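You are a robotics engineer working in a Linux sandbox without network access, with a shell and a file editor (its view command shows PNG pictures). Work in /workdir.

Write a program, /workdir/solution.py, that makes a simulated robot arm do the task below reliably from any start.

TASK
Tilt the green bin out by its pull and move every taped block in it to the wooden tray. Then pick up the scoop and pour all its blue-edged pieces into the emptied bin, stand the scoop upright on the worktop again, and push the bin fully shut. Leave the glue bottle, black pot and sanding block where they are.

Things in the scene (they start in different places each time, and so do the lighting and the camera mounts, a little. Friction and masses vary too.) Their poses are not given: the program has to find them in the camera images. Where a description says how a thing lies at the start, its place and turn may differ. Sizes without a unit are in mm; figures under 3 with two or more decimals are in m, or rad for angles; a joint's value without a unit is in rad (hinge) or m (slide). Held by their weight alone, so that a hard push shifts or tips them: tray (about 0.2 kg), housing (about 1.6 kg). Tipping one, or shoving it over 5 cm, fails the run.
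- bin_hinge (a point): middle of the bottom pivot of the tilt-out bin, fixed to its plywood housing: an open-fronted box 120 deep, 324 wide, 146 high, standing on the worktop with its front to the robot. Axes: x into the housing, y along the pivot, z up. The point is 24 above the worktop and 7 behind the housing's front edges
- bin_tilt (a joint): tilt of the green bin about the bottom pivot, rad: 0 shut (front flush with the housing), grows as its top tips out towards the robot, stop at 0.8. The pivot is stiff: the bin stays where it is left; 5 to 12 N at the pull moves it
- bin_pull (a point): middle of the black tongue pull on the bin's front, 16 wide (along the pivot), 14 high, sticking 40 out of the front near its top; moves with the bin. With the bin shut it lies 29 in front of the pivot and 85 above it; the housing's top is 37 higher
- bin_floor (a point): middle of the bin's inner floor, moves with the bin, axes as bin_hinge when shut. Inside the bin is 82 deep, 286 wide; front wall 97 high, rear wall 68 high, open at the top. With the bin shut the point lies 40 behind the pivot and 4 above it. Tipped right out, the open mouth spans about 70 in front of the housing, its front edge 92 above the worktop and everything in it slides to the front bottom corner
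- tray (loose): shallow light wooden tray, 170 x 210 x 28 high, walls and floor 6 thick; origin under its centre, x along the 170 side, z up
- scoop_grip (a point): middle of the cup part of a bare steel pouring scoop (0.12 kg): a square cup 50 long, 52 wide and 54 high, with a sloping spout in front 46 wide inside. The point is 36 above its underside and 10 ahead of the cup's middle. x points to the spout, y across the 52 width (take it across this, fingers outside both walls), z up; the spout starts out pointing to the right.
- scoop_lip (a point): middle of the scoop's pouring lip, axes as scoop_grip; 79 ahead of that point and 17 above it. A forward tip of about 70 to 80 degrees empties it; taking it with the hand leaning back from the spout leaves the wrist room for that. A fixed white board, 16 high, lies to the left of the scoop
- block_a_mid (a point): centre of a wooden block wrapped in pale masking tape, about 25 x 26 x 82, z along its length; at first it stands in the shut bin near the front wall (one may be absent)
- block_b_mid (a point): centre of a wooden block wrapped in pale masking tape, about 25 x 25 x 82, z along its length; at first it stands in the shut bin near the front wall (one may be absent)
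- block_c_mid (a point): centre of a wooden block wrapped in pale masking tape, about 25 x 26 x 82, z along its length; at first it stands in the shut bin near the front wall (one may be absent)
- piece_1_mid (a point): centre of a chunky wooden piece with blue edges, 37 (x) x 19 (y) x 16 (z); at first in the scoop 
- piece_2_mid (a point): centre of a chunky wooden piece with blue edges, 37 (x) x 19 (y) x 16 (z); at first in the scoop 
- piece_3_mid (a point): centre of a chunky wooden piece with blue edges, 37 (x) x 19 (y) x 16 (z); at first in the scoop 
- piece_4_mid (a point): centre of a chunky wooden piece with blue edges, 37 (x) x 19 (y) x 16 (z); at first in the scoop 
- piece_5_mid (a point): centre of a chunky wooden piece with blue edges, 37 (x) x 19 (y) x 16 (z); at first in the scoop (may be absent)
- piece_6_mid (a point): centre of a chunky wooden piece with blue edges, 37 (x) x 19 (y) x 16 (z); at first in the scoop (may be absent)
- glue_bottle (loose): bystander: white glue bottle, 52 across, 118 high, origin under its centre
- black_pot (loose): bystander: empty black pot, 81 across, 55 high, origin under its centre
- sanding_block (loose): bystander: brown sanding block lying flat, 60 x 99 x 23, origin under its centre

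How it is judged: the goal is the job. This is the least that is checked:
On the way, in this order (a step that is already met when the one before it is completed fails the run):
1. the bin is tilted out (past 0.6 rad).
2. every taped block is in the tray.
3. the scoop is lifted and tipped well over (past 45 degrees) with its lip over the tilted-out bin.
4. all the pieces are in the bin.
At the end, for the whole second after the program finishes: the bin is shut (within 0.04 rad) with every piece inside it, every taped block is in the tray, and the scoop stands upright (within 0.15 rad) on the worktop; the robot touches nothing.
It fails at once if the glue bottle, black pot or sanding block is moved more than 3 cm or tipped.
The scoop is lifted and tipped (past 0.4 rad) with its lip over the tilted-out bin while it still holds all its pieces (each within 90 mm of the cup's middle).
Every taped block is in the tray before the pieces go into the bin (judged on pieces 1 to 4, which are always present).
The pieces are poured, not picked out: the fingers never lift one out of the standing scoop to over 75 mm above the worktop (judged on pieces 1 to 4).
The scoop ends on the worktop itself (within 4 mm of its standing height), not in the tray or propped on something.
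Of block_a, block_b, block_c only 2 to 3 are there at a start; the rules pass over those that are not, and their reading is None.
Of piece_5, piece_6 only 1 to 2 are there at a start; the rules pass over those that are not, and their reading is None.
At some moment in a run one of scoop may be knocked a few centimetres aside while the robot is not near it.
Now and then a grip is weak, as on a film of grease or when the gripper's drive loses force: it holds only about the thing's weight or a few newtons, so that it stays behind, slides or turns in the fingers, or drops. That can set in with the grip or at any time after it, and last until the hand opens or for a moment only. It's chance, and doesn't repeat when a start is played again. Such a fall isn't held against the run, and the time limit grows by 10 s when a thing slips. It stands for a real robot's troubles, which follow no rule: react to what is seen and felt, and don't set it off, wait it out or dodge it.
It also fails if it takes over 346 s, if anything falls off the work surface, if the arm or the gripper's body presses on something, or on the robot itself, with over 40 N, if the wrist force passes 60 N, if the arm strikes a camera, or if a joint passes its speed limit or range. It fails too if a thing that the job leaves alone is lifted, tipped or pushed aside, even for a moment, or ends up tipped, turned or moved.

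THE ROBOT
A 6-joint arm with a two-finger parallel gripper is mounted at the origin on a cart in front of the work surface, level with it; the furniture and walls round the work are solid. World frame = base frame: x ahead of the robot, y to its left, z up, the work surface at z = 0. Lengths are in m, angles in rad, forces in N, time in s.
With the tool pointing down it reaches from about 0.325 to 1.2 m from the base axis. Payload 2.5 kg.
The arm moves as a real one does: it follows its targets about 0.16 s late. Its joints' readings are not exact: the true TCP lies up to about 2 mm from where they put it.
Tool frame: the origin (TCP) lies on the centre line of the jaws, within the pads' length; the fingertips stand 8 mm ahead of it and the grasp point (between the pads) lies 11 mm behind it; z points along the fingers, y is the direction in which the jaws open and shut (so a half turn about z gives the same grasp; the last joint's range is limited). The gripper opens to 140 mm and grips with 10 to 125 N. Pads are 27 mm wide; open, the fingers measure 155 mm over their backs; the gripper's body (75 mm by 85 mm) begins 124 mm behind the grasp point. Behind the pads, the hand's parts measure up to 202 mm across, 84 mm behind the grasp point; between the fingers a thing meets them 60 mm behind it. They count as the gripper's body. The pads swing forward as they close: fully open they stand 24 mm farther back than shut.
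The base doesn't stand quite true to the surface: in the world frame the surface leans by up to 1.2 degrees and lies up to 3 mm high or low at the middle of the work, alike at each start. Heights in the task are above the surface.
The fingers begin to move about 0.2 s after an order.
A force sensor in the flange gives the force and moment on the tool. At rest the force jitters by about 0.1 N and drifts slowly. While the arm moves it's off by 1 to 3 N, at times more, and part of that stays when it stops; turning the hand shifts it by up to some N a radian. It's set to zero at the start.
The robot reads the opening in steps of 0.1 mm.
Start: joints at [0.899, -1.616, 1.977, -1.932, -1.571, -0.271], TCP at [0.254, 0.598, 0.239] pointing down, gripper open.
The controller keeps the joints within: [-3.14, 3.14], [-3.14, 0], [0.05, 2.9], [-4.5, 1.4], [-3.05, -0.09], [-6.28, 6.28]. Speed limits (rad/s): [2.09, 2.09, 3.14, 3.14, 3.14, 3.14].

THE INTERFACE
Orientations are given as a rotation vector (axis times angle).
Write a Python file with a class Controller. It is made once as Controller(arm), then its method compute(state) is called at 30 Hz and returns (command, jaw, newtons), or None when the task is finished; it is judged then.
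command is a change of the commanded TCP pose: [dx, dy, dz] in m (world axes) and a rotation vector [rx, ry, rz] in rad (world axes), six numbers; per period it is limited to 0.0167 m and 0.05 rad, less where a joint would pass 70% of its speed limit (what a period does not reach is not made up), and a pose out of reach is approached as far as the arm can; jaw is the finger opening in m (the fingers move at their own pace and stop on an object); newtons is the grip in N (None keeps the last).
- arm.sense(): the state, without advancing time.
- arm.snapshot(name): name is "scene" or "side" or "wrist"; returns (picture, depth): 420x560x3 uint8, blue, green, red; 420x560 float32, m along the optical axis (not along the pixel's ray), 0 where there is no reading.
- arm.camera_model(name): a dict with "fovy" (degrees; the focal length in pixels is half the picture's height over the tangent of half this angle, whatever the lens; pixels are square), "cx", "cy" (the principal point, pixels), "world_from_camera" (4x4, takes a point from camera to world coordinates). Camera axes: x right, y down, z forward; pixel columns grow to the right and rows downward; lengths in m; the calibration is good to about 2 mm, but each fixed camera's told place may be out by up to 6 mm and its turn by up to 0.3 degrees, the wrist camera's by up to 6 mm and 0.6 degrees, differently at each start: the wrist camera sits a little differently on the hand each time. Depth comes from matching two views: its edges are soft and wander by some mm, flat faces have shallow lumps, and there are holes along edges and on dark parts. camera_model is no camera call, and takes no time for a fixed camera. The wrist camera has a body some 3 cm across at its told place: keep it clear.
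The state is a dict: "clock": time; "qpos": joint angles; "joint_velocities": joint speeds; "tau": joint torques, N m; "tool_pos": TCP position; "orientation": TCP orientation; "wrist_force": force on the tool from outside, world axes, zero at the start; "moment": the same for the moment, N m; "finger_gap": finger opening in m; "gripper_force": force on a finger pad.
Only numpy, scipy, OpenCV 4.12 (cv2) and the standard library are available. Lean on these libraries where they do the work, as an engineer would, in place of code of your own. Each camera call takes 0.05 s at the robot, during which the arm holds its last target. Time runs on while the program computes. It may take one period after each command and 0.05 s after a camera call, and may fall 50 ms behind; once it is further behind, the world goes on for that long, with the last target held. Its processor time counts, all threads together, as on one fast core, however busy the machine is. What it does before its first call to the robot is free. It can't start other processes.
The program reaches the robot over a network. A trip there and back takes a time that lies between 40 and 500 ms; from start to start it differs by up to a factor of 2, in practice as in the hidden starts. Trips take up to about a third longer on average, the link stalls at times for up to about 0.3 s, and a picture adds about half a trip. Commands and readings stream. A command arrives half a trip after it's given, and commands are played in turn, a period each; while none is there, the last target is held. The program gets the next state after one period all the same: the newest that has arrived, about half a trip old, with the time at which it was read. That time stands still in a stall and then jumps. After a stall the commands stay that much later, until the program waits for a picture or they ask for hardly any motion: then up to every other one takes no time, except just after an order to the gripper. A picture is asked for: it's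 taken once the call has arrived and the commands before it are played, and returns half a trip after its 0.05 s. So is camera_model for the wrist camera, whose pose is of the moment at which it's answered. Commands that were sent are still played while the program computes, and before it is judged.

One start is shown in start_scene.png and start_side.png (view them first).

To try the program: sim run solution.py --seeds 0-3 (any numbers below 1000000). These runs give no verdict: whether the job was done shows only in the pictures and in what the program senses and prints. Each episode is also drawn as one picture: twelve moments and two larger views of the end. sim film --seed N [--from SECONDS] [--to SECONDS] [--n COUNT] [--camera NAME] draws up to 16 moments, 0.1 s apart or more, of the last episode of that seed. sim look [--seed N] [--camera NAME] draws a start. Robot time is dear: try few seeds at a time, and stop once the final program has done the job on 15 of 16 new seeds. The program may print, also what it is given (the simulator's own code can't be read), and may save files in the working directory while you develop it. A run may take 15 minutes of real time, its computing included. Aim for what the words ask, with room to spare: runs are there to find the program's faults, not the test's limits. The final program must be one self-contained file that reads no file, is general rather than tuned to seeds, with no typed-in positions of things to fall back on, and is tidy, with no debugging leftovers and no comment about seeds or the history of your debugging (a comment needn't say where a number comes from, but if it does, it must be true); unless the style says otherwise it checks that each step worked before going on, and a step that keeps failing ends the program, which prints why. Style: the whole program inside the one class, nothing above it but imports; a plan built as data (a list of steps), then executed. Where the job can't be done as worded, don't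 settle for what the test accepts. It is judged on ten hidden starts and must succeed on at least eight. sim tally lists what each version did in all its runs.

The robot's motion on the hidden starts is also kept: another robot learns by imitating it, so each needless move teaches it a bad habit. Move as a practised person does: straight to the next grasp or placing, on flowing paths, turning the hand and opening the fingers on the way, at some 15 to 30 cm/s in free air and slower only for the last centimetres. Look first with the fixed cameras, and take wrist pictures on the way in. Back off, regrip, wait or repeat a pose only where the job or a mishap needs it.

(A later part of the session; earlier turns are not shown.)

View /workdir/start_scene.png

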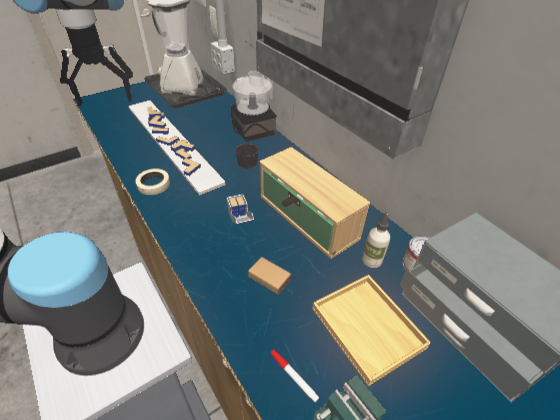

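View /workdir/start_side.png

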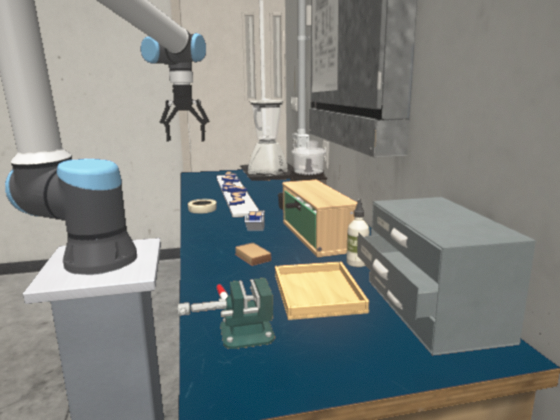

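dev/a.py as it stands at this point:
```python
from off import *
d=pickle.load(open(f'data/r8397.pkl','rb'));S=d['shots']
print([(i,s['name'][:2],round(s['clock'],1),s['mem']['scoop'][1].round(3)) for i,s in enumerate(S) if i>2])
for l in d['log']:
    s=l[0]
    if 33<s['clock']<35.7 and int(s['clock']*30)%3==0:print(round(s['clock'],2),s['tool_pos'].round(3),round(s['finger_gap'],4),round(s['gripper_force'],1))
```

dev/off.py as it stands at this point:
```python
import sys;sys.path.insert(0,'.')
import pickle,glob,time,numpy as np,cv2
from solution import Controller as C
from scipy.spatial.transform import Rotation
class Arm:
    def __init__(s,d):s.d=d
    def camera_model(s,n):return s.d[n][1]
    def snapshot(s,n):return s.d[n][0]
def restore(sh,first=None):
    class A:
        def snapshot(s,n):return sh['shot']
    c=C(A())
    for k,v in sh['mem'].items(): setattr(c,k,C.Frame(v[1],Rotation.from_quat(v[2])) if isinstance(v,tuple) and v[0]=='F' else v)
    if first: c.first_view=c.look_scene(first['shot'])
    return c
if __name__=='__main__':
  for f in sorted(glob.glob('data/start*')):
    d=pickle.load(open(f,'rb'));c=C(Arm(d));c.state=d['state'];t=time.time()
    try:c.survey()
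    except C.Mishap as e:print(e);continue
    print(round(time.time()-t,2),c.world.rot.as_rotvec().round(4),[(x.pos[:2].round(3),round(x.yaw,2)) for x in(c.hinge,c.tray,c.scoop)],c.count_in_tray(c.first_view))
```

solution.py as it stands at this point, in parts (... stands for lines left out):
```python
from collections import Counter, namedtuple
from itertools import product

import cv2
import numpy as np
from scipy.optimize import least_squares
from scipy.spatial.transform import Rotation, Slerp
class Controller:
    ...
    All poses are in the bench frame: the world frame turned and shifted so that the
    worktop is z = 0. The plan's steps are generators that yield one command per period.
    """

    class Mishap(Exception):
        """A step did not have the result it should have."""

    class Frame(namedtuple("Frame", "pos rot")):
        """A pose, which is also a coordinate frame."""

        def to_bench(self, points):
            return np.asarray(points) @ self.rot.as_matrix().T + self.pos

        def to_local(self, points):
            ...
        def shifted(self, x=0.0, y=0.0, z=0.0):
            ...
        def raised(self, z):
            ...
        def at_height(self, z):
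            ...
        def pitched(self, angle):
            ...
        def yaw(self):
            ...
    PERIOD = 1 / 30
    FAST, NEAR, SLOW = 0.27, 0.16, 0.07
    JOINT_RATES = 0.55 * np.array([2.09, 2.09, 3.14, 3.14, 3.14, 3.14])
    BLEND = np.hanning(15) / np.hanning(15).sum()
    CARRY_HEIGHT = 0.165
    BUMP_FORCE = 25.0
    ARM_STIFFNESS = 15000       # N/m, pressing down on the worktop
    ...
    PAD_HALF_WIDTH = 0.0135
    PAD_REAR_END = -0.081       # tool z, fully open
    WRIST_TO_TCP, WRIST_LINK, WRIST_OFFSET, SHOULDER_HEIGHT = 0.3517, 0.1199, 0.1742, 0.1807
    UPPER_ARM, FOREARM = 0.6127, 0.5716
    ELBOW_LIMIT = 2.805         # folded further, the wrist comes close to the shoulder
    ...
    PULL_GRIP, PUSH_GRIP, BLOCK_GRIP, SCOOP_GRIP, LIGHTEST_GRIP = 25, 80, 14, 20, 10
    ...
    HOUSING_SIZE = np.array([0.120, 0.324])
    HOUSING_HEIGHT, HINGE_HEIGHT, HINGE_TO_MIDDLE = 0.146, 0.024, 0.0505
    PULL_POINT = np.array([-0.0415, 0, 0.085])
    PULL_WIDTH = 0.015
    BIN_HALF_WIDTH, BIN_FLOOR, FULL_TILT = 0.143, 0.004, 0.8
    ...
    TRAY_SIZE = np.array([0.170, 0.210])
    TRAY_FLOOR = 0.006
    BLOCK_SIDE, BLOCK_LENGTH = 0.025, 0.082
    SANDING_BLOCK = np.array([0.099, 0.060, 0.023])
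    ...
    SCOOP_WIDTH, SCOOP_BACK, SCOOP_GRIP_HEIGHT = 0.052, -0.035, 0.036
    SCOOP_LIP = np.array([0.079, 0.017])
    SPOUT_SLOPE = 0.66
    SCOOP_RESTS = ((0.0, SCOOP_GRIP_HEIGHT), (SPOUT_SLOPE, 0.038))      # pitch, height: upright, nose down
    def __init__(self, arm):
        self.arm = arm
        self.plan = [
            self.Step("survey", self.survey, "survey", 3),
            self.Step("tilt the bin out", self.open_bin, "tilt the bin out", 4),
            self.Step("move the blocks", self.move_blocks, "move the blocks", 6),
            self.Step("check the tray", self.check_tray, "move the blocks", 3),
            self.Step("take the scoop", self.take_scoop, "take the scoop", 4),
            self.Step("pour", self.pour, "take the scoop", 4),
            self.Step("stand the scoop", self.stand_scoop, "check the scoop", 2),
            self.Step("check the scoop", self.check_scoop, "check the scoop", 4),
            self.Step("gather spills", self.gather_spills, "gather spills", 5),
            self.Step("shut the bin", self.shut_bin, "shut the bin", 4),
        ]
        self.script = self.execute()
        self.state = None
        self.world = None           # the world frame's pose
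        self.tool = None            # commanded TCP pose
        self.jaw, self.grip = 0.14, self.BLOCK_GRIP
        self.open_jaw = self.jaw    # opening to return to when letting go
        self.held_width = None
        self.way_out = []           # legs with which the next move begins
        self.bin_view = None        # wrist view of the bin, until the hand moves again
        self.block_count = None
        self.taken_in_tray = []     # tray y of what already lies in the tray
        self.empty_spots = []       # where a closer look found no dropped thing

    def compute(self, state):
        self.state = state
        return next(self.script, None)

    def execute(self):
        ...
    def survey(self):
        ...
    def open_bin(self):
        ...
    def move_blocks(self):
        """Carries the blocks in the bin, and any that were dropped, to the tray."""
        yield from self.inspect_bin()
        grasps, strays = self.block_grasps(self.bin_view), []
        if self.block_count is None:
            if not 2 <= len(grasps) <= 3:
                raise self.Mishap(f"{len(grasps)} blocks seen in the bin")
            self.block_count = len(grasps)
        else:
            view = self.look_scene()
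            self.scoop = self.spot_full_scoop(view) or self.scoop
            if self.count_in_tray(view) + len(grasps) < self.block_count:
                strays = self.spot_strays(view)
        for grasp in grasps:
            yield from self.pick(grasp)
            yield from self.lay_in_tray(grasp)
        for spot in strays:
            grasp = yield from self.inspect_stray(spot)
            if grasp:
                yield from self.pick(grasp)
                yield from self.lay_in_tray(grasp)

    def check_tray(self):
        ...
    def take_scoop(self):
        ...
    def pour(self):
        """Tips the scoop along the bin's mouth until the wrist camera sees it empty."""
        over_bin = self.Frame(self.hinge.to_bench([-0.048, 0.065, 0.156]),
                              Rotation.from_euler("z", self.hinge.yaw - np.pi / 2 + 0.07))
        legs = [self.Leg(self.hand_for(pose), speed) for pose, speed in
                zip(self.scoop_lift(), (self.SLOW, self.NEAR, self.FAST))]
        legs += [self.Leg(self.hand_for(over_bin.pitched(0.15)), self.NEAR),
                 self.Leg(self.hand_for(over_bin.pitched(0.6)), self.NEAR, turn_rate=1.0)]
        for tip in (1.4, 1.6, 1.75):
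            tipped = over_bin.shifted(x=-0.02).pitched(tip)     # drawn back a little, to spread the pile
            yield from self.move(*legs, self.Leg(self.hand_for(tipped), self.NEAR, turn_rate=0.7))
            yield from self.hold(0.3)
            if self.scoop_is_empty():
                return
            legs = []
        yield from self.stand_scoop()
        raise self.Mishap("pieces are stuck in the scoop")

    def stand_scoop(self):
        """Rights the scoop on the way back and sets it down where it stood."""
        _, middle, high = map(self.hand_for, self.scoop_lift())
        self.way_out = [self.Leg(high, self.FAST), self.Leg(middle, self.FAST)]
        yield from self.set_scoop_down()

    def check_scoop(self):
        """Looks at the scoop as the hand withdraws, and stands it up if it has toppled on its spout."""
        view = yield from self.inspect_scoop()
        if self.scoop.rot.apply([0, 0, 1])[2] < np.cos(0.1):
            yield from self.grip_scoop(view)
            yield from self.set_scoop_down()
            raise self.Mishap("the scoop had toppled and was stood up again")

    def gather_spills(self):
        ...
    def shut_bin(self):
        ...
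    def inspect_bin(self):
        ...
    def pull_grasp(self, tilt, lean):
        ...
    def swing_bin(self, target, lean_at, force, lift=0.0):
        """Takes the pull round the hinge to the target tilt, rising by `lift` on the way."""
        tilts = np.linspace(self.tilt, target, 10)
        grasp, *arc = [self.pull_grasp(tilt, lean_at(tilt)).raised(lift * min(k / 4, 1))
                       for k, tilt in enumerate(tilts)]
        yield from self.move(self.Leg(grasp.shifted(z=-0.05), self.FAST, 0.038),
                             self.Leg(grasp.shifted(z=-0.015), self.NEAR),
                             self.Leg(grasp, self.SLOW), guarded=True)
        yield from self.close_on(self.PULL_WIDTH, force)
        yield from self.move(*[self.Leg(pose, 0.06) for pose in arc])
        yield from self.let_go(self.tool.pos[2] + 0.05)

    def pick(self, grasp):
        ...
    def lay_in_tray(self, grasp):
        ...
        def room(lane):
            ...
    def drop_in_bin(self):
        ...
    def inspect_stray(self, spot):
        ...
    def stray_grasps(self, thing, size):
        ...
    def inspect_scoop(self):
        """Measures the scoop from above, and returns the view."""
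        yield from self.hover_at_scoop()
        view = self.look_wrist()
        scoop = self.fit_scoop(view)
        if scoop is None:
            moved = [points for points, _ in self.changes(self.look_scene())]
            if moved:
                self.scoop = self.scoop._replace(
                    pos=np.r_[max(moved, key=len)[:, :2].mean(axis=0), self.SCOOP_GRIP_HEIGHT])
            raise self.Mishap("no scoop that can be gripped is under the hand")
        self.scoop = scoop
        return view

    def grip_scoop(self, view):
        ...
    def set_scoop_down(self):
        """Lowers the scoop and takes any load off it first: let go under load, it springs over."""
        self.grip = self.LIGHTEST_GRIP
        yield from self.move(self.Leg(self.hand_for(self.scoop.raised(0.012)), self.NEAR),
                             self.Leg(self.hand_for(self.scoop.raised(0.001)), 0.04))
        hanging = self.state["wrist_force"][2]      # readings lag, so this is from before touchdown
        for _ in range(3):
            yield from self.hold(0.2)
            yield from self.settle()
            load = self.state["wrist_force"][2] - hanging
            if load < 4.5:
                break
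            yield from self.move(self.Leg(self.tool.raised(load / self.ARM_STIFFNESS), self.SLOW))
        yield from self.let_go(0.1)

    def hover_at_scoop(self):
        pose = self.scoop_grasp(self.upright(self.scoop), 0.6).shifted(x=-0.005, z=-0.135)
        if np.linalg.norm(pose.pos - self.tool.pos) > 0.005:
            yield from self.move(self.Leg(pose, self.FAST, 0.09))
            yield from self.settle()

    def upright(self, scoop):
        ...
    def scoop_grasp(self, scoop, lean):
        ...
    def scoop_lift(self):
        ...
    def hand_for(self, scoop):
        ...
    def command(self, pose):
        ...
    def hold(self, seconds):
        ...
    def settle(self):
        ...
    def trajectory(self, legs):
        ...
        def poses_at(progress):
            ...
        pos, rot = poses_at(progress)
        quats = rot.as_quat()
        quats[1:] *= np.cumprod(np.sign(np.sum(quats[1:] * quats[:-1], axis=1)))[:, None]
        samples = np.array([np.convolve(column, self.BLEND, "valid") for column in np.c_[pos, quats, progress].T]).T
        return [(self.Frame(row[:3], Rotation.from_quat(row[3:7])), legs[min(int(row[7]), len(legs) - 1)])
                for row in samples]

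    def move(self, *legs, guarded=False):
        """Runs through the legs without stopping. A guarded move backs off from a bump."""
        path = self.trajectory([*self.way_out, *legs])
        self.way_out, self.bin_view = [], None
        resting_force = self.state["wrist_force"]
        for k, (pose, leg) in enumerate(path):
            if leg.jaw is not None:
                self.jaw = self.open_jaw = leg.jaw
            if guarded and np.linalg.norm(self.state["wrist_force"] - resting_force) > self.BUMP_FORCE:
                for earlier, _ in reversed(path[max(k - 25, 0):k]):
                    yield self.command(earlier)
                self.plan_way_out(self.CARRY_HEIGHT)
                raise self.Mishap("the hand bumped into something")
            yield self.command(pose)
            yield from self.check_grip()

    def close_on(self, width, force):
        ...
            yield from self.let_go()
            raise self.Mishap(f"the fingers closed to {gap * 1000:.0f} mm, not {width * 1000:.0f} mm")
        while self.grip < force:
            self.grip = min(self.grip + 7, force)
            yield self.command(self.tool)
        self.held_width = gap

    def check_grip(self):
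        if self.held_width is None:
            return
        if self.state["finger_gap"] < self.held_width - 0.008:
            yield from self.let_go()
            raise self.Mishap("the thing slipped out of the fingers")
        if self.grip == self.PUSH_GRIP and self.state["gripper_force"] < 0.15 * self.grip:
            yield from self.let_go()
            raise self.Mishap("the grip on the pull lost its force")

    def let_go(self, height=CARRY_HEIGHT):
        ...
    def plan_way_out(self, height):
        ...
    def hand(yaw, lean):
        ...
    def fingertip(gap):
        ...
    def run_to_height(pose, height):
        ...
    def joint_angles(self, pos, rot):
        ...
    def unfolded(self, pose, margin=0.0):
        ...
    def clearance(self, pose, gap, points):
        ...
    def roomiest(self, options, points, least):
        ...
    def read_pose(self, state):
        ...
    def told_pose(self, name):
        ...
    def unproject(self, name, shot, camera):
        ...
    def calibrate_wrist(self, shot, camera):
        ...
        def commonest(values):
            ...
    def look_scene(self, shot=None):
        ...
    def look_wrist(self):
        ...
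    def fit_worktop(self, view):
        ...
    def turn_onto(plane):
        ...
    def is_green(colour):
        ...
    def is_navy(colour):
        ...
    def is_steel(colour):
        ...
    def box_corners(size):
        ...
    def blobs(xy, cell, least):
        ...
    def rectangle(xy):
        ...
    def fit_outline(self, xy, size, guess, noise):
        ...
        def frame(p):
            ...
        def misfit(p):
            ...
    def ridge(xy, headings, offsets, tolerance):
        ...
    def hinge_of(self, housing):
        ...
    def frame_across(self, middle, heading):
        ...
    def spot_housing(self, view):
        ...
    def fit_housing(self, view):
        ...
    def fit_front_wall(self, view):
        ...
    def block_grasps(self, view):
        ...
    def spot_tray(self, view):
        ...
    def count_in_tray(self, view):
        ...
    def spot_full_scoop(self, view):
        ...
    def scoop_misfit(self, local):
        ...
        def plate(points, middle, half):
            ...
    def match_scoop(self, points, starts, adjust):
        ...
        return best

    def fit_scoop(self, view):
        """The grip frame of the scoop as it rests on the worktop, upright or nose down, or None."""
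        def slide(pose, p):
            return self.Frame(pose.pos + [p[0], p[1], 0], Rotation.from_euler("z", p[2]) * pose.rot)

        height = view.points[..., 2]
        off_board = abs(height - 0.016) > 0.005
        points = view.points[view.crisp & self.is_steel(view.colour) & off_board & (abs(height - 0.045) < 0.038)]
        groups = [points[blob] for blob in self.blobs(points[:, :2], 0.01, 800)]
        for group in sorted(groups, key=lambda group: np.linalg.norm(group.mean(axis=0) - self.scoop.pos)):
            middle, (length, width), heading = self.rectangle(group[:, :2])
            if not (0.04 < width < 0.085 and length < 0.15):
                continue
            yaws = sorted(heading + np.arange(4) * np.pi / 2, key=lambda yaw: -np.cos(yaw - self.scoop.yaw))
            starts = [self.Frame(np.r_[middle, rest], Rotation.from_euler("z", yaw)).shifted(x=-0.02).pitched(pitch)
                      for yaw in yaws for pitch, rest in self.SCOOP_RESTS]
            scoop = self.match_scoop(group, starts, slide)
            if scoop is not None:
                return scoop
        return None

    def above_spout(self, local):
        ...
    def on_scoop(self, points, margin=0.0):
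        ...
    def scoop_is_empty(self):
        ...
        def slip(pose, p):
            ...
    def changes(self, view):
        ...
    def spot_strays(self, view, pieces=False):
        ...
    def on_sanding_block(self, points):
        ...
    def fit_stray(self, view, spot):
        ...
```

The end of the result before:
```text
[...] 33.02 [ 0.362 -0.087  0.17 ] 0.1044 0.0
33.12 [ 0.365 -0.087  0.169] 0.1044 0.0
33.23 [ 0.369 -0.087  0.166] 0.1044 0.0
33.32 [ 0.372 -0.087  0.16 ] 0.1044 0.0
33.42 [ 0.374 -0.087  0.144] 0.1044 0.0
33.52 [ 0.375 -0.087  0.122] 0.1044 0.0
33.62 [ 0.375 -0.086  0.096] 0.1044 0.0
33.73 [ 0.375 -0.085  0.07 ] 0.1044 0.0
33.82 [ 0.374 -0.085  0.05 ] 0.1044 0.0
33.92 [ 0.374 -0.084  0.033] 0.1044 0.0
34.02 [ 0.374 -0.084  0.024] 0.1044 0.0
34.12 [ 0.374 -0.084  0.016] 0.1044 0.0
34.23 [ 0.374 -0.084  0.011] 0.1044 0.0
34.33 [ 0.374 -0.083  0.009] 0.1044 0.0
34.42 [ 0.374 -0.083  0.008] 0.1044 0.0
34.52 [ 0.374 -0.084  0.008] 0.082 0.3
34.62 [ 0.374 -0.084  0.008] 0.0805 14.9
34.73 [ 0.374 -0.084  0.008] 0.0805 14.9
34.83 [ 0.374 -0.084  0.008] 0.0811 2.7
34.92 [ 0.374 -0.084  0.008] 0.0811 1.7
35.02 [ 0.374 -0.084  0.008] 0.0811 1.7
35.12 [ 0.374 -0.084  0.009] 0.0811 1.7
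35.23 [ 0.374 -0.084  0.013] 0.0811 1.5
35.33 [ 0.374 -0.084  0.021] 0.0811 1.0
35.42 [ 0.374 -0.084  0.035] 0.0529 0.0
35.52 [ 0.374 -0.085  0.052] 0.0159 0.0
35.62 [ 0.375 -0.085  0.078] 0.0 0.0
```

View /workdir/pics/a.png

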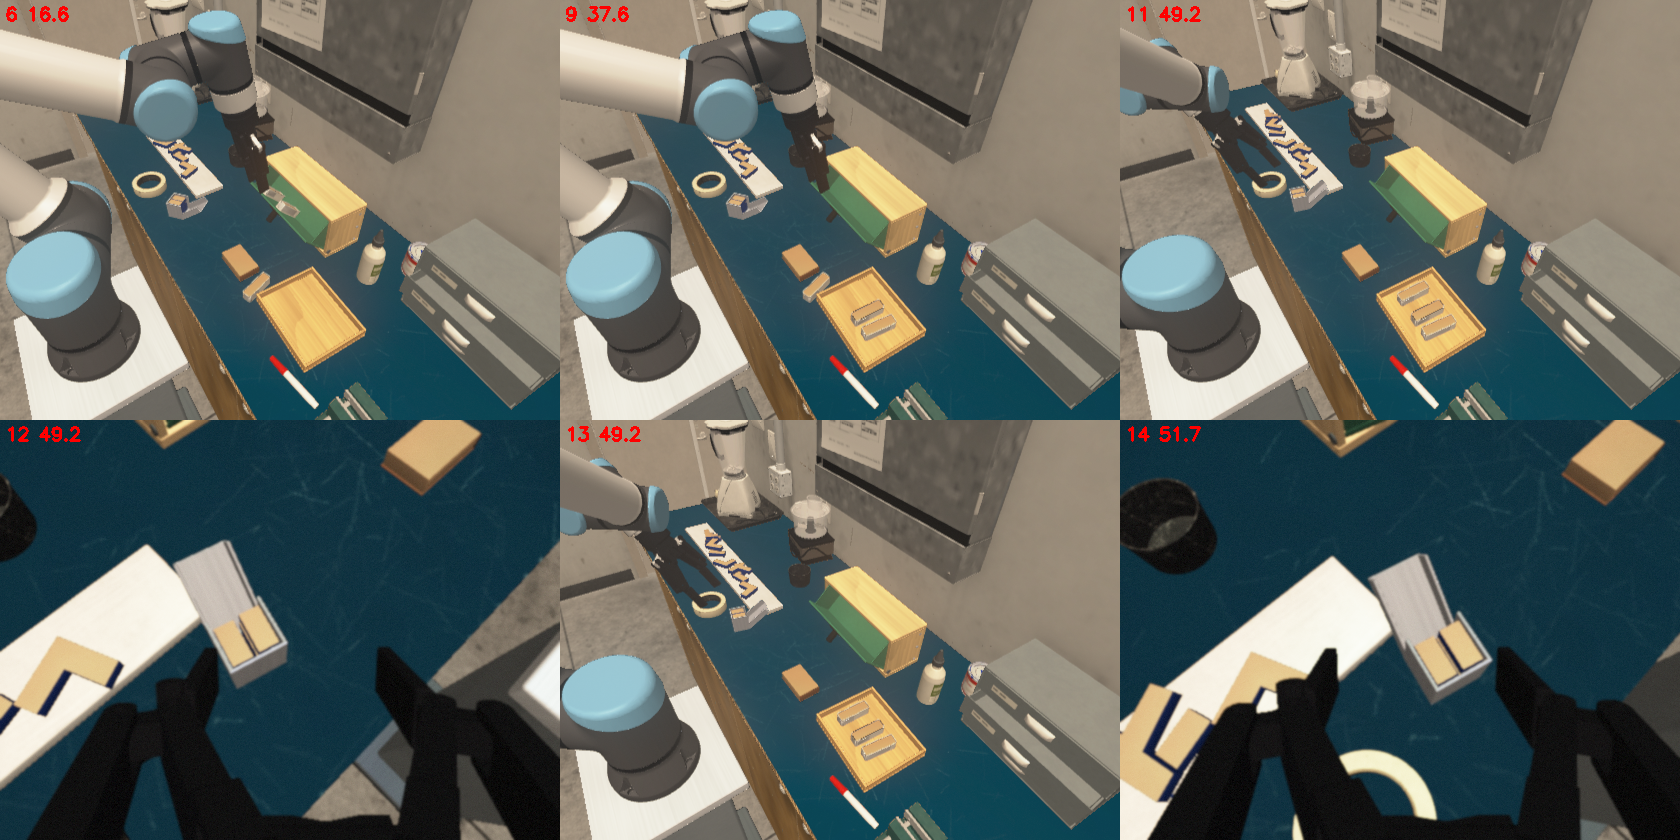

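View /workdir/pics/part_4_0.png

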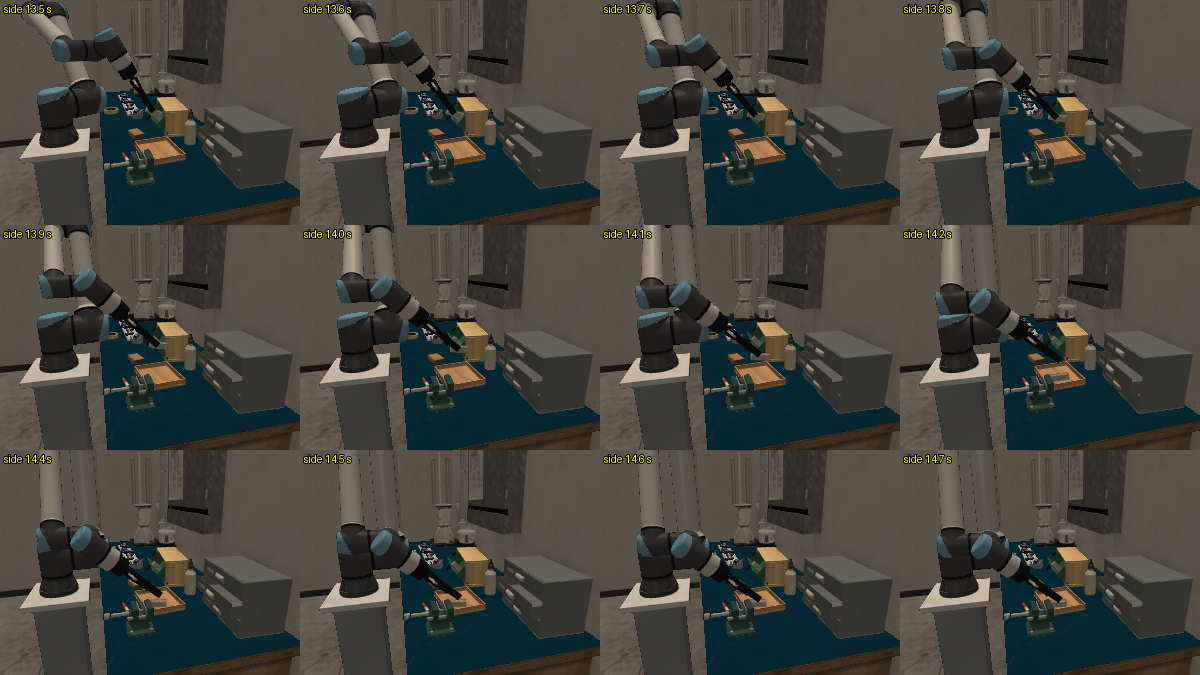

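```bash
cd /workdir; python3 - <<'E'
s=open('solution.py').read()
def rep(a,b,n=1):
    global s
    assert s.count(a)==n,a
    s=s.replace(a,b)
def cut(a,b,new):
    global s
    i=s.index(a);j=s.index(b,i) if b else len(s);s=s[:i]+new+s[j:]
rep("import Counter, namedtuple","import Counter, deque, namedtuple")
rep('''    class Frame(''','''    class WeakGrip(Mishap):
        """The thing is still between the pads, but they have lost their force."""

    class Frame(''')
rep("        self.state = None\n","        self.state = None\n        self.recent = deque(maxlen=15)      # the last half second of states\n")
rep("        self.state = state\n","        self.state = state\n        self.recent.append(state)\n")
rep('''        hanging = self.state["wrist_force"][2]      # readings lag, so this is from before touchdown
''','''        hanging = self.recent[0]["wrist_force"][2]      # from well before touchdown
''')
rep('''        if self.grip == self.PUSH_GRIP and self.state["gripper_force"] < 0.15 * self.grip:
            yield from self.let_go()
            raise self.Mishap("the grip on the pull lost its force")
''','''        if firm and all(state["gripper_force"] < 0.25 * self.grip for state in list(self.recent)[-5:]):
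            raise self.WeakGrip("the grip lost its force")
''')
rep("def check_grip(self):","def check_grip(self, firm):")
rep("self.check_grip()","self.check_grip(firm)")
rep('''    def move(self, *legs, guarded=False):
        """Runs through the legs without stopping. A guarded move backs off from a bump."""''','''    def move(self, *legs, guarded=False, firm=False):
        """Runs through the legs. A guarded move backs off from a bump; a firm one needs the full grip."""''')
rep('''        yield from self.move(*[self.Leg(pose, 0.06) for pose in arc])
''','''        try:
            yield from self.move(*[self.Leg(pose, 0.06) for pose in arc], firm=True)
        except self.WeakGrip:
            yield from self.let_go()
            raise
''')
cut("        for tip in (1.4, 1.6, 1.75):","    def check_scoop(",'''        try:
            for tip in (1.4, 1.6, 1.75):
                tipped = self.hand_for(over_bin.shifted(x=-0.02).pitched(tip))      # drawn back to spread the pile
                yield from self.move(*legs, self.Leg(tipped, self.NEAR, turn_rate=0.7), firm=True)
                yield from self.hold(0.3)
                if self.scoop_is_empty():
                    return
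                legs = []
            trouble = self.Mishap("pieces are stuck in the scoop")
        except self.WeakGrip as weak:
            trouble = weak
        yield from self.stand_scoop()
        raise trouble

    def stand_scoop(self):
        """Rights the scoop on the way back and sets it down where it stood."""
        _, middle, high = map(self.hand_for, self.scoop_lift())
        self.way_out = [self.Leg(pose, self.FAST) for pose in (high, middle) if pose.pos[2] < self.tool.pos[2] + 0.03]
        yield from self.set_scoop_down()

''')
cut("            moved = [points for points, _","            raise self.Mishap(\"no scoop that",'''            view = self.look_scene()
            moved = [points[:, :2] for points, _ in self.changes(view)] or [self.scoop.pos[None, :2]]
            spot = np.r_[max(moved, key=len).mean(axis=0), self.SCOOP_GRIP_HEIGHT]
            self.scoop = self.spot_full_scoop(view) or self.scoop._replace(pos=spot)
''')
rep('''        pose = self.scoop_grasp(self.upright(self.scoop), 0.6).shifted(x=-0.005, z=-0.135)
''','''        for lean in (0.6, 0.45, 0.3, 0.15):
            pose = self.scoop_grasp(self.upright(self.scoop), lean).shifted(x=-0.005, z=-0.135)
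            if self.unfolded(pose):
                break
''')
cut("        height = view.points[..., 2]\n        off_board","            middle, (length, width), heading = self.rectangle(group",'''        steel = view.points[view.crisp & self.is_steel(view.colour) & (abs(view.points[..., 2] - 0.052) < 0.031)]
        groups = []
        for cell in (0.014, 0.007):     # wide enough to join cup and spout, then narrow enough to part neighbours
            found = [steel[blob] for blob in self.blobs(steel[:, :2], cell, 800)]
            groups += sorted(found, key=lambda group: np.linalg.norm(group.mean(axis=0) - self.scoop.pos))
        for group in groups:
''')
rep("if not (0.04 < width < 0.085 and length < 0.15):","if not (0.025 < width < 0.085 and 0.045 < length < 0.15):")
open('solution.py','w').write(s)
E
cat > dev/a.py <<'E'
from off import *
import os
for f in sorted(glob.glob('data/r[0-9]*.pkl')):
    S=pickle.load(open(f,'rb'))['shots'];o=[]
    for i,s in enumerate(S):
        if s['name']!='wrist' or i<4:continue
        c=restore(s);c.arm.sense=lambda:dict(joint_velocities=np.ones(6));t=time.time()
        if c.tool.pos[2]<0.16:
            v=c.look_wrist();t=time.time();r=c.fit_scoop(v);o.append('None' if r is None else f'S({r.pos[0]:.4f},{r.pos[1]:.4f},{r.yaw:.2f},up {r.rot.apply([0,0,1])[2]:.2f}) {time.time()-t:.2f}s')
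    print(f,' | '.join(o))
E
python3 dev/a.py
```

```text
data/r10208.pkl S(0.4172,0.2440,-1.86,up 1.00) 0.06s | S(0.4176,0.2441,-1.84,up 1.00) 0.04s
data/r10216.pkl S(0.4689,0.2022,-1.20,up 1.00) 0.05s | S(0.4688,0.1958,-1.21,up 0.79) 0.14s | S(0.4712,0.2003,-1.22,up 1.00) 0.04s
data/r10810.pkl S(0.4527,0.2290,-1.66,up 1.00) 0.05s | S(0.4525,0.2296,-1.68,up 1.00) 0.04s
data/r11332.pkl S(0.4267,0.1580,-1.60,up 1.00) 0.04s | S(0.4272,0.1598,-1.60,up 1.00) 0.04s
data/r11485.pkl S(0.4177,0.2474,-1.25,up 1.00) 0.02s | S(0.4180,0.2495,-1.25,up 1.00) 0.02s
data/r8204.pkl S(0.4198,0.2628,-1.93,up 1.00) 0.05s | S(0.4192,0.2672,-1.98,up 1.00) 0.04s | S(0.4194,0.2682,-2.00,up 1.00) 0.04s
data/r8393.pkl S(0.4123,0.2044,-2.51,up 1.00) 0.04s | S(0.4127,0.2051,-2.50,up 1.00) 0.04s
data/r8397.pkl S(0.3541,0.3179,-0.22,up 1.00) 0.06s | S(0.3550,0.3190,-0.24,up 1.00) 0.03s | S(0.3552,0.3197,-0.25,up 1.00) 0.03s | S(0.3546,0.3192,-0.23,up 1.00) 0.02s
data/r8453.pkl S(0.4088,0.2162,-1.67,up 1.00) 0.04s | S(0.4093,0.2178,-1.67,up 1.00) 0.03s
data/r9251.pkl S(0.4515,0.2194,-2.02,up 1.00) 0.04s | S(0.4503,0.2217,-2.01,up 1.00) 0.04s
data/r9430.pkl S(0.3903,0.2489,-1.94,up 1.00) 0.05s | S(0.3913,0.2506,-1.96,up 1.00) 0.05s
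data/r9714.pkl S(0.4644,0.2648,-2.06,up 1.00) 0.04s | S(0.4643,0.2663,-2.08,up 1.00) 0.03s
```

```bash
cd /workdir; sed -n 1,470p solution.py; awk 'length>120{print FILENAME": "FNR": "length}' solution.py; wc -l solution.py
```

```text
from collections import Counter, deque, namedtuple
from itertools import product

import cv2
import numpy as np
from scipy.optimize import least_squares
from scipy.spatial.transform import Rotation, Slerp


class Controller:
    """Empties the tilt-out bin into the tray, refills it from the scoop and shuts it.

    All poses are in the bench frame: the world frame turned and shifted so that the
    worktop is z = 0. The plan's steps are generators that yield one command per period.
    """

    class Mishap(Exception):
        """A step did not have the result it should have."""

    class WeakGrip(Mishap):
        """The thing is still between the pads, but they have lost their force."""

    class Frame(namedtuple("Frame", "pos rot")):
        """A pose, which is also a coordinate frame."""

        def to_bench(self, points):
            return np.asarray(points) @ self.rot.as_matrix().T + self.pos

        def to_local(self, points):
            return (np.asarray(points) - self.pos) @ self.rot.as_matrix()

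        def shifted(self, x=0.0, y=0.0, z=0.0):
            """Moved along its own axes."""
            return self._replace(pos=self.to_bench([x, y, z]))

        def raised(self, z):
            return self._replace(pos=self.pos + [0, 0, z])

        def at_height(self, z):
            return self.raised(z - self.pos[2])

        def pitched(self, angle):
            """Turned about its own y axis."""
            return self._replace(rot=self.rot * Rotation.from_euler("y", angle))

        @property
        def yaw(self):
            side = self.rot.apply([0, 1, 0])
            return np.arctan2(-side[0], side[1])

    Step = namedtuple("Step", "name action resume_at tries")
    Leg = namedtuple("Leg", "pose speed jaw turn_rate", defaults=[None, 1.2])
    View = namedtuple("View", "points colour valid crisp depth")
    Grasp = namedtuple("Grasp", "pose jaw width corners level_lean way_out")

    # Motion.
    PERIOD = 1 / 30
    FAST, NEAR, SLOW = 0.27, 0.16, 0.07
    JOINT_RATES = 0.55 * np.array([2.09, 2.09, 3.14, 3.14, 3.14, 3.14])
    BLEND = np.hanning(15) / np.hanning(15).sum()
    CARRY_HEIGHT = 0.165
    BUMP_FORCE = 25.0
    ARM_STIFFNESS = 15000       # N/m, pressing down on the worktop

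    # Hand and arm (UR10e).
    PAD_HALF_WIDTH = 0.0135
    PAD_REAR_END = -0.081       # tool z, fully open
    WRIST_TO_TCP, WRIST_LINK, WRIST_OFFSET, SHOULDER_HEIGHT = 0.3517, 0.1199, 0.1742, 0.1807
    UPPER_ARM, FOREARM = 0.6127, 0.5716
    ELBOW_LIMIT = 2.805         # folded further, the wrist comes close to the shoulder

    # Grip forces: light wherever the thing should yield in the pads rather than jam.
    PULL_GRIP, PUSH_GRIP, BLOCK_GRIP, SCOOP_GRIP, LIGHTEST_GRIP = 25, 80, 14, 20, 10

    # Housing and bin, relative to the hinge.
    HOUSING_SIZE = np.array([0.120, 0.324])
    HOUSING_HEIGHT, HINGE_HEIGHT, HINGE_TO_MIDDLE = 0.146, 0.024, 0.0505
    PULL_POINT = np.array([-0.0415, 0, 0.085])
    PULL_WIDTH = 0.015
    BIN_HALF_WIDTH, BIN_FLOOR, FULL_TILT = 0.143, 0.004, 0.8

    # Tray, taped blocks and sanding block.
    TRAY_SIZE = np.array([0.170, 0.210])
    TRAY_FLOOR = 0.006
    BLOCK_SIDE, BLOCK_LENGTH = 0.025, 0.082
    SANDING_BLOCK = np.array([0.099, 0.060, 0.023])

    # Scoop, relative to its grip point.
    SCOOP_WIDTH, SCOOP_BACK, SCOOP_GRIP_HEIGHT = 0.052, -0.035, 0.036
    SCOOP_LIP = np.array([0.079, 0.017])
    SPOUT_SLOPE = 0.66
    SCOOP_RESTS = ((0.0, SCOOP_GRIP_HEIGHT), (SPOUT_SLOPE, 0.038))      # pitch, height: upright, nose down

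    def __init__(self, arm):
        self.arm = arm
        self.plan = [
            self.Step("survey", self.survey, "survey", 3),
            self.Step("tilt the bin out", self.open_bin, "tilt the bin out", 4),
            self.Step("move the blocks", self.move_blocks, "move the blocks", 6),
            self.Step("check the tray", self.check_tray, "move the blocks", 3),
            self.Step("take the scoop", self.take_scoop, "take the scoop", 4),
            self.Step("pour", self.pour, "take the scoop", 4),
            self.Step("stand the scoop", self.stand_scoop, "check the scoop", 2),
            self.Step("check the scoop", self.check_scoop, "check the scoop", 4),
            self.Step("gather spills", self.gather_spills, "gather spills", 5),
            self.Step("shut the bin", self.shut_bin, "shut the bin", 4),
        ]
        self.script = self.execute()
        self.state = None
        self.recent = deque(maxlen=15)      # the last half second of states
        self.world = None           # the world frame's pose
        self.tool = None            # commanded TCP pose
        self.jaw, self.grip = 0.14, self.BLOCK_GRIP
        self.open_jaw = self.jaw    # opening to return to when letting go
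        self.held_width = None
        self.way_out = []           # legs with which the next move begins
        self.bin_view = None        # wrist view of the bin, until the hand moves again
        self.block_count = None
        self.taken_in_tray = []     # tray y of what already lies in the tray
        self.empty_spots = []       # where a closer look found no dropped thing

    def compute(self, state):
        self.state = state
        self.recent.append(state)
        return next(self.script, None)

    def execute(self):
        """Runs the plan. After a mishap it resumes at the step named for that."""
        names = [step.name for step in self.plan]
        failures = Counter()
        index = 0
        while index < len(self.plan):
            step = self.plan[index]
            try:
                yield from step.action() or ()
                index += 1
            except self.Mishap as mishap:
                failures[step.name] += 1
                print(f"{self.state['clock']:.1f} s, {step.name}: {mishap}")
                if failures[step.name] >= step.tries:
                    print(f"Stopping: '{step.name}' failed {step.tries} times.")
                    return
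                index = names.index(step.resume_at)
        print("Done.")

    # ------------------------------------------------------------------ steps

    def survey(self):
        """Finds the worktop, housing, tray and scoop, and calibrates the wrist camera."""
        self.models = {name: self.arm.camera_model(name) for name in ("scene", "side", "wrist")}
        self.world = self.Frame(np.zeros(3), Rotation.identity())
        shots = {name: self.arm.snapshot(name) for name in self.models}
        planes = [self.fit_worktop(self.unproject(name, shots[name], self.told_pose(name)))
                  for name in ("scene", "side")]
        self.world = self.Frame(np.zeros(3), self.turn_onto(np.mean(planes, axis=0)).inv())
        self.scene_camera = self.told_pose("scene")
        self.tool = self.read_pose(self.state)
        self.calibrate_wrist(shots["wrist"], self.told_pose("wrist"))

        self.first_view = view = self.look_scene(shots["scene"])
        self.hinge = self.spot_housing(view)
        self.tray = self.spot_tray(view)
        self.scoop = self.spot_full_scoop(view)
        if self.scoop is None:
            raise self.Mishap("no scoop in view")

    def open_bin(self):
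        """Draws the pull along its arc; it pivots between the pads as the bin tilts."""
        yield from self.inspect_bin()
        yield from self.swing_bin(self.FULL_TILT + 0.04, lambda tilt: 0.5 * tilt, self.PULL_GRIP)
        yield from self.inspect_bin()
        if self.tilt < self.FULL_TILT - 0.08:
            raise self.Mishap(f"the bin is out by only {self.tilt:.2f} rad")

    def move_blocks(self):
        """Carries the blocks in the bin, and any that were dropped, to the tray."""
        yield from self.inspect_bin()
        grasps, strays = self.block_grasps(self.bin_view), []
        if self.block_count is None:
            if not 2 <= len(grasps) <= 3:
                raise self.Mishap(f"{len(grasps)} blocks seen in the bin")
            self.block_count = len(grasps)
        else:
            view = self.look_scene()
            self.scoop = self.spot_full_scoop(view) or self.scoop
            if self.count_in_tray(view) + len(grasps) < self.block_count:
                strays = self.spot_strays(view)
        for grasp in grasps:
            yield from self.pick(grasp)
            yield from self.lay_in_tray(grasp)
        for spot in strays:
            grasp = yield from self.inspect_stray(spot)
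            if grasp:
                yield from self.pick(grasp)
                yield from self.lay_in_tray(grasp)

    def check_tray(self):
        """Counts the blocks in the tray once the hand has reached the scoop."""
        yield from self.hover_at_scoop()
        count = self.count_in_tray(self.look_scene())
        if count < self.block_count:
            raise self.Mishap(f"only {count} of {self.block_count} blocks are in the tray")

    def take_scoop(self):
        yield from self.grip_scoop((yield from self.inspect_scoop()))

    def pour(self):
        """Tips the scoop along the bin's mouth until the wrist camera sees it empty."""
        over_bin = self.Frame(self.hinge.to_bench([-0.048, 0.065, 0.156]),
                              Rotation.from_euler("z", self.hinge.yaw - np.pi / 2 + 0.07))
        legs = [self.Leg(self.hand_for(pose), speed) for pose, speed in
                zip(self.scoop_lift(), (self.SLOW, self.NEAR, self.FAST))]
        legs += [self.Leg(self.hand_for(over_bin.pitched(0.15)), self.NEAR),
                 self.Leg(self.hand_for(over_bin.pitched(0.6)), self.NEAR, turn_rate=1.0)]
        try:
            for tip in (1.4, 1.6, 1.75):
                tipped = self.hand_for(over_bin.shifted(x=-0.02).pitched(tip))      # drawn back to spread the pile
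                yield from self.move(*legs, self.Leg(tipped, self.NEAR, turn_rate=0.7), firm=True)
                yield from self.hold(0.3)
                if self.scoop_is_empty():
                    return
                legs = []
            trouble = self.Mishap("pieces are stuck in the scoop")
        except self.WeakGrip as weak:
            trouble = weak
        yield from self.stand_scoop()
        raise trouble

    def stand_scoop(self):
        """Rights the scoop on the way back and sets it down where it stood."""
        _, middle, high = map(self.hand_for, self.scoop_lift())
        self.way_out = [self.Leg(pose, self.FAST) for pose in (high, middle) if pose.pos[2] < self.tool.pos[2] + 0.03]
        yield from self.set_scoop_down()

    def check_scoop(self):
        """Looks at the scoop as the hand withdraws, and stands it up if it has toppled on its spout."""
        view = yield from self.inspect_scoop()
        if self.scoop.rot.apply([0, 0, 1])[2] < np.cos(0.1):
            yield from self.grip_scoop(view)
            yield from self.set_scoop_down()
            raise self.Mishap("the scoop had toppled and was stood up again")

    def gather_spills(self):
        """Puts any piece that missed the bin into it."""
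        yield from self.inspect_bin()
        strays = self.spot_strays(self.look_scene(), pieces=True)
        for spot in strays:
            grasp = yield from self.inspect_stray(spot)
            if grasp:
                yield from self.pick(grasp)
                yield from self.drop_in_bin()
        if strays:
            raise self.Mishap("something lay on the worktop, so it has to be checked again")

    def shut_bin(self):
        """Pushes the bin home by its pull, gripping hard and turning the hand with it.

        The housing is too light to take a plain push: it rocks and slides before the
        pivot yields. A firm grip passes a turning moment instead. The push goes a little
        past shut to take up the give in the fingers.
        """
        yield from self.inspect_bin()
        tilt = self.tilt
        lead = next((lead for lead in np.arange(0, -0.3, -0.02)
                     if self.unfolded(self.pull_grasp(tilt, tilt + lead))), -0.3)
        yield from self.swing_bin(-0.07, lambda tilt: tilt + lead, self.PUSH_GRIP, lift=0.0015)
        yield from self.inspect_bin()
        if self.tilt > 0.025:
            raise self.Mishap(f"the bin is still out by {self.tilt:.3f} rad")

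    # ------------------------------------------------------------------ skills

    def inspect_bin(self):
        """Measures the hinge pose and the tilt from in front of and above the bin."""
        if self.bin_view is None:
            pose = self.Frame(self.hinge.to_bench([-0.122, 0, 0.175]), self.hand(self.hinge.yaw, 0.22))
            yield from self.move(self.Leg(pose, self.FAST, 0.045))
            yield from self.settle()
            view = self.look_wrist()
            self.hinge = self.fit_housing(view)
            self.tilt, self.wall_face = self.fit_front_wall(view)
            self.bin_view = view

    def pull_grasp(self, tilt, lean):
        pull = self.hinge.pitched(-tilt).to_bench(self.PULL_POINT)
        return self.Frame(pull, self.hand(self.hinge.yaw, lean)).shifted(z=0.004)

    def swing_bin(self, target, lean_at, force, lift=0.0):
        """Takes the pull round the hinge to the target tilt, rising by `lift` on the way."""
        tilts = np.linspace(self.tilt, target, 10)
        grasp, *arc = [self.pull_grasp(tilt, lean_at(tilt)).raised(lift * min(k / 4, 1))
                       for k, tilt in enumerate(tilts)]
        yield from self.move(self.Leg(grasp.shifted(z=-0.05), self.FAST, 0.038),
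                             self.Leg(grasp.shifted(z=-0.015), self.NEAR),
                             self.Leg(grasp, self.SLOW), guarded=True)
        yield from self.close_on(self.PULL_WIDTH, force)
        try:
            yield from self.move(*[self.Leg(pose, 0.06) for pose in arc], firm=True)
        except self.WeakGrip:
            yield from self.let_go()
            raise
        yield from self.let_go(self.tool.pos[2] + 0.05)

    def pick(self, grasp):
        entry = grasp.pose.shifted(z=-self.run_to_height(grasp.pose, self.CARRY_HEIGHT))
        yield from self.move(self.Leg(entry, self.FAST, grasp.jaw),
                             self.Leg(grasp.pose.shifted(z=-0.025), self.FAST),
                             self.Leg(grasp.pose, self.SLOW), guarded=True)
        yield from self.close_on(grasp.width, self.BLOCK_GRIP)
        self.way_out = [self.Leg(grasp.pose._replace(pos=grasp.pose.pos + share * grasp.way_out), speed)
                        for share, speed in ((0.15, self.SLOW + 0.03), (1, self.FAST))]

    def lay_in_tray(self, grasp):
        """Lays the held block in a free lane of the tray, as level as the elbow allows."""
        def room(lane):
            return min([0.034] + [abs(lane - y) for y in self.taken_in_tray])

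        lane = max((-0.048, 0, 0.048, -0.024, 0.024, -0.064, 0.064), key=room)
        floor = self.TRAY_FLOOR + (self.BLOCK_SIDE if room(lane) < 0.03 else 0)
        yaw = self.tray.yaw - (np.pi / 2 if grasp.width > 2.5 * self.BLOCK_SIDE else 0)
        tips = [[side * self.PAD_HALF_WIDTH, 0, self.fingertip(grasp.width)] for side in (-1, 1)]
        for lean in np.linspace(min(grasp.level_lean, 0.85), 0, 18):
            rot = self.hand(yaw, lean)
            pos = self.tray.to_bench([0, lane, 0]) - rot.apply(grasp.corners).mean(axis=0)
            pos[2] = floor + 0.004 - rot.apply(np.vstack([grasp.corners, tips]))[:, 2].min()
            place = self.Frame(pos, rot)
            if self.unfolded(place, margin=0.04):
                break
        towards_bin = (self.hinge.pos - place.pos) * [0, 1, 0]
        overhead = place._replace(pos=place.pos + np.clip(towards_bin, -0.03, 0.03)).at_height(self.CARRY_HEIGHT)
        yield from self.move(self.Leg(overhead, self.FAST), self.Leg(place.raised(0.04), self.FAST),
                             self.Leg(place.raised(0.012), self.NEAR), self.Leg(place, self.SLOW))
        self.open_jaw = grasp.width + 0.014
        yield from self.let_go()
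        self.way_out = [self.Leg(place.raised(0.035), self.NEAR), self.Leg(overhead, self.FAST)]
        self.taken_in_tray += [lane - self.BLOCK_SIDE / 2, lane, lane + self.BLOCK_SIDE / 2]

    def drop_in_bin(self):
        drop = self.Frame(self.hinge.to_bench([-0.04, 0, 0.095]), self.hand(self.hinge.yaw, 0.2))
        yield from self.move(self.Leg(drop.shifted(z=-0.05), self.FAST), self.Leg(drop, self.NEAR))
        yield from self.let_go()

    def inspect_stray(self, spot):
        """Looks at a dropped block or piece from above. Returns a grasp, or None if nothing is there."""
        yield from self.move(self.Leg(self.Frame(np.r_[spot - [0.04, 0], 0.19], self.hand(0, 0.1)), self.FAST, 0.09))
        yield from self.settle()
        view = self.look_wrist()
        found = self.fit_stray(view, spot)
        if found is None:
            self.empty_spots.append(spot)
            return None
        thing, size = found
        points = view.points[view.crisp]
        local = thing.to_local(points)
        others = points[np.any(abs(local[:, :2]) > size[:2] / 2 + 0.004, axis=1) & (local[:, 2] > 0.004 - size[2] / 2)]
        return self.roomiest(self.stray_grasps(thing, size), others, least=0.001)

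    def stray_grasps(self, thing, size):
        """Grasps on a loose box, best first: across its middle, across either end, then by its ends."""
        corners = thing.to_bench(self.box_corners(size))
        deepest = max(size[2] / 2 - self.BLOCK_SIDE, -size[2] / 2) + 0.004
        holds = [(0, size[1], along * size[0]) for along in (0, 0.3, -0.3)] + [(np.pi / 2, size[0], 0)]
        grasps = []
        for lean, spare, (turn, width, along) in product((0, 0.35, -0.35, 0.7), (0.024, 0.012), holds):
            yaw = (thing.yaw + turn + 2.4) % np.pi - 2.4        # the half turn that does not wind up the wrist
            tip = thing.to_bench([along, 0, deepest + self.PAD_HALF_WIDTH * abs(np.sin(lean))])
            reach = max(self.fingertip(width), self.fingertip(0) - 0.002)       # clear even if they shut on nothing
            pose = self.Frame(tip, self.hand(yaw, lean)).shifted(z=-reach)
            way_out = pose.rot.apply([0, 0, -self.run_to_height(pose, self.CARRY_HEIGHT + size[2] / 2)])
            grasps.append(self.Grasp(pose, width + spare, width, pose.to_local(corners), lean, way_out))
        return grasps

    def inspect_scoop(self):
        """Measures the scoop from above, and returns the view."""
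        yield from self.hover_at_scoop()
        view = self.look_wrist()
        scoop = self.fit_scoop(view)
        if scoop is None:
            view = self.look_scene()
            moved = [points[:, :2] for points, _ in self.changes(view)] or [self.scoop.pos[None, :2]]
            spot = np.r_[max(moved, key=len).mean(axis=0), self.SCOOP_GRIP_HEIGHT]
            self.scoop = self.spot_full_scoop(view) or self.scoop._replace(pos=spot)
            raise self.Mishap("no scoop that can be gripped is under the hand")
        self.scoop = scoop
        return view

    def grip_scoop(self, view):
        """Grips the cup across its width, the hand leaning back from the spout."""
        points = view.points[view.crisp]
        options = [(self.scoop_grasp(self.scoop, lean), self.SCOOP_WIDTH + spare)
                   for spare in (0.018, 0.01) for lean in (0.6, 0.7, 0.5, 0.4, 0.3)]
        grasp, jaw = self.roomiest(options, points[~self.on_scoop(points)], least=-0.003)
        yield from self.move(self.Leg(grasp.shifted(z=-0.045), self.NEAR, jaw),
                             self.Leg(grasp, self.SLOW), guarded=True)
        yield from self.close_on(self.SCOOP_WIDTH, self.SCOOP_GRIP)
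        self.scoop_in_hand = self.Frame(grasp.to_local(self.scoop.pos), grasp.rot.inv() * self.scoop.rot)
        self.scoop = self.upright(self.scoop)

    def set_scoop_down(self):
        """Lowers the scoop and takes any load off it first: let go under load, it springs over."""
        self.grip = self.LIGHTEST_GRIP
        yield from self.move(self.Leg(self.hand_for(self.scoop.raised(0.012)), self.NEAR),
                             self.Leg(self.hand_for(self.scoop.raised(0.001)), 0.04))
        hanging = self.recent[0]["wrist_force"][2]      # from well before touchdown
        for _ in range(3):
            yield from self.hold(0.2)
            yield from self.settle()
            load = self.state["wrist_force"][2] - hanging
            if load < 4.5:
                break
            yield from self.move(self.Leg(self.tool.raised(load / self.ARM_STIFFNESS), self.SLOW))
        yield from self.let_go(0.1)

    def hover_at_scoop(self):
        for lean in (0.6, 0.45, 0.3, 0.15):
            pose = self.scoop_grasp(self.upright(self.scoop), lean).shifted(x=-0.005, z=-0.135)
            if self.unfolded(pose):
                break
        if np.linalg.norm(pose.pos - self.tool.pos) > 0.005:
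            yield from self.move(self.Leg(pose, self.FAST, 0.09))
            yield from self.settle()

    def upright(self, scoop):
        return self.Frame(scoop.pos, Rotation.from_euler("z", scoop.yaw)).at_height(self.SCOOP_GRIP_HEIGHT)

    def scoop_grasp(self, scoop, lean):
        return self.Frame(scoop.pos, scoop.rot * self.hand(0, lean)).shifted(z=0.011)

    def scoop_lift(self):
        """Three scoop poses from just off the worktop to carrying height, clear of the bin's rim."""
        outline = self.hinge.to_local(self.scoop.to_bench(
            [[x, y, 0] for x in (self.SCOOP_BACK, self.SCOOP_LIP[0]) for y in (-0.035, 0.035)]))
        by_bin = outline[abs(outline[:, 1]) < self.BIN_HALF_WIDTH + 0.03]
        back = self.hinge.rot.apply([-max([0, *(by_bin[:, 0] + 0.095)]), 0, 0])
        clear = self.scoop._replace(pos=self.scoop.pos + back)
        return self.scoop.raised(0.01), clear.raised(0.03), clear.at_height(0.17)

    def hand_for(self, scoop):
        """The TCP pose that puts the held scoop at the given pose."""
        rot = scoop.rot * self.scoop_in_hand.rot.inv()
        return self.Frame(scoop.pos - rot.apply(self.scoop_in_hand.pos), rot)

    # ------------------------------------------------------------------ motion

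    def command(self, pose):
        change = [pose.pos - self.tool.pos, (pose.rot * self.tool.rot.inv()).as_rotvec()]
        self.tool = pose
        return self.world.rot.apply(change, inverse=True).ravel(), self.jaw, self.grip

    def hold(self, seconds):
        for _ in range(round(seconds / self.PERIOD)):
            yield self.command(self.tool)

    def settle(self):
        """Waits until the arm has all but caught up, so that it is still when a picture is taken."""
        for _ in range(round(1.5 / self.PERIOD)):
            yield self.command(self.tool)
            if (abs(self.state["joint_velocities"]).max() < 0.12
                    and np.linalg.norm(self.read_pose(self.state).pos - self.tool.pos) < 0.004):
                return

    def trajectory(self, legs):
        """One (pose, leg) per period through the legs, with corners and speed changes smoothed."""
        stops = np.arange(len(legs) + 1)
        positions = np.array([self.tool.pos] + [leg.pose.pos for leg in legs])
        rotations = Slerp(stops, Rotation.concatenate([self.tool.rot] + [leg.pose.rot for leg in legs]))

        def poses_at(progress):
            return np.column_stack([np.interp(progress, stops, axis) for axis in positions.T]), rotations(progress)

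solution.py: 989: 121
solution.py: 991: 125
1003 solution.py
```

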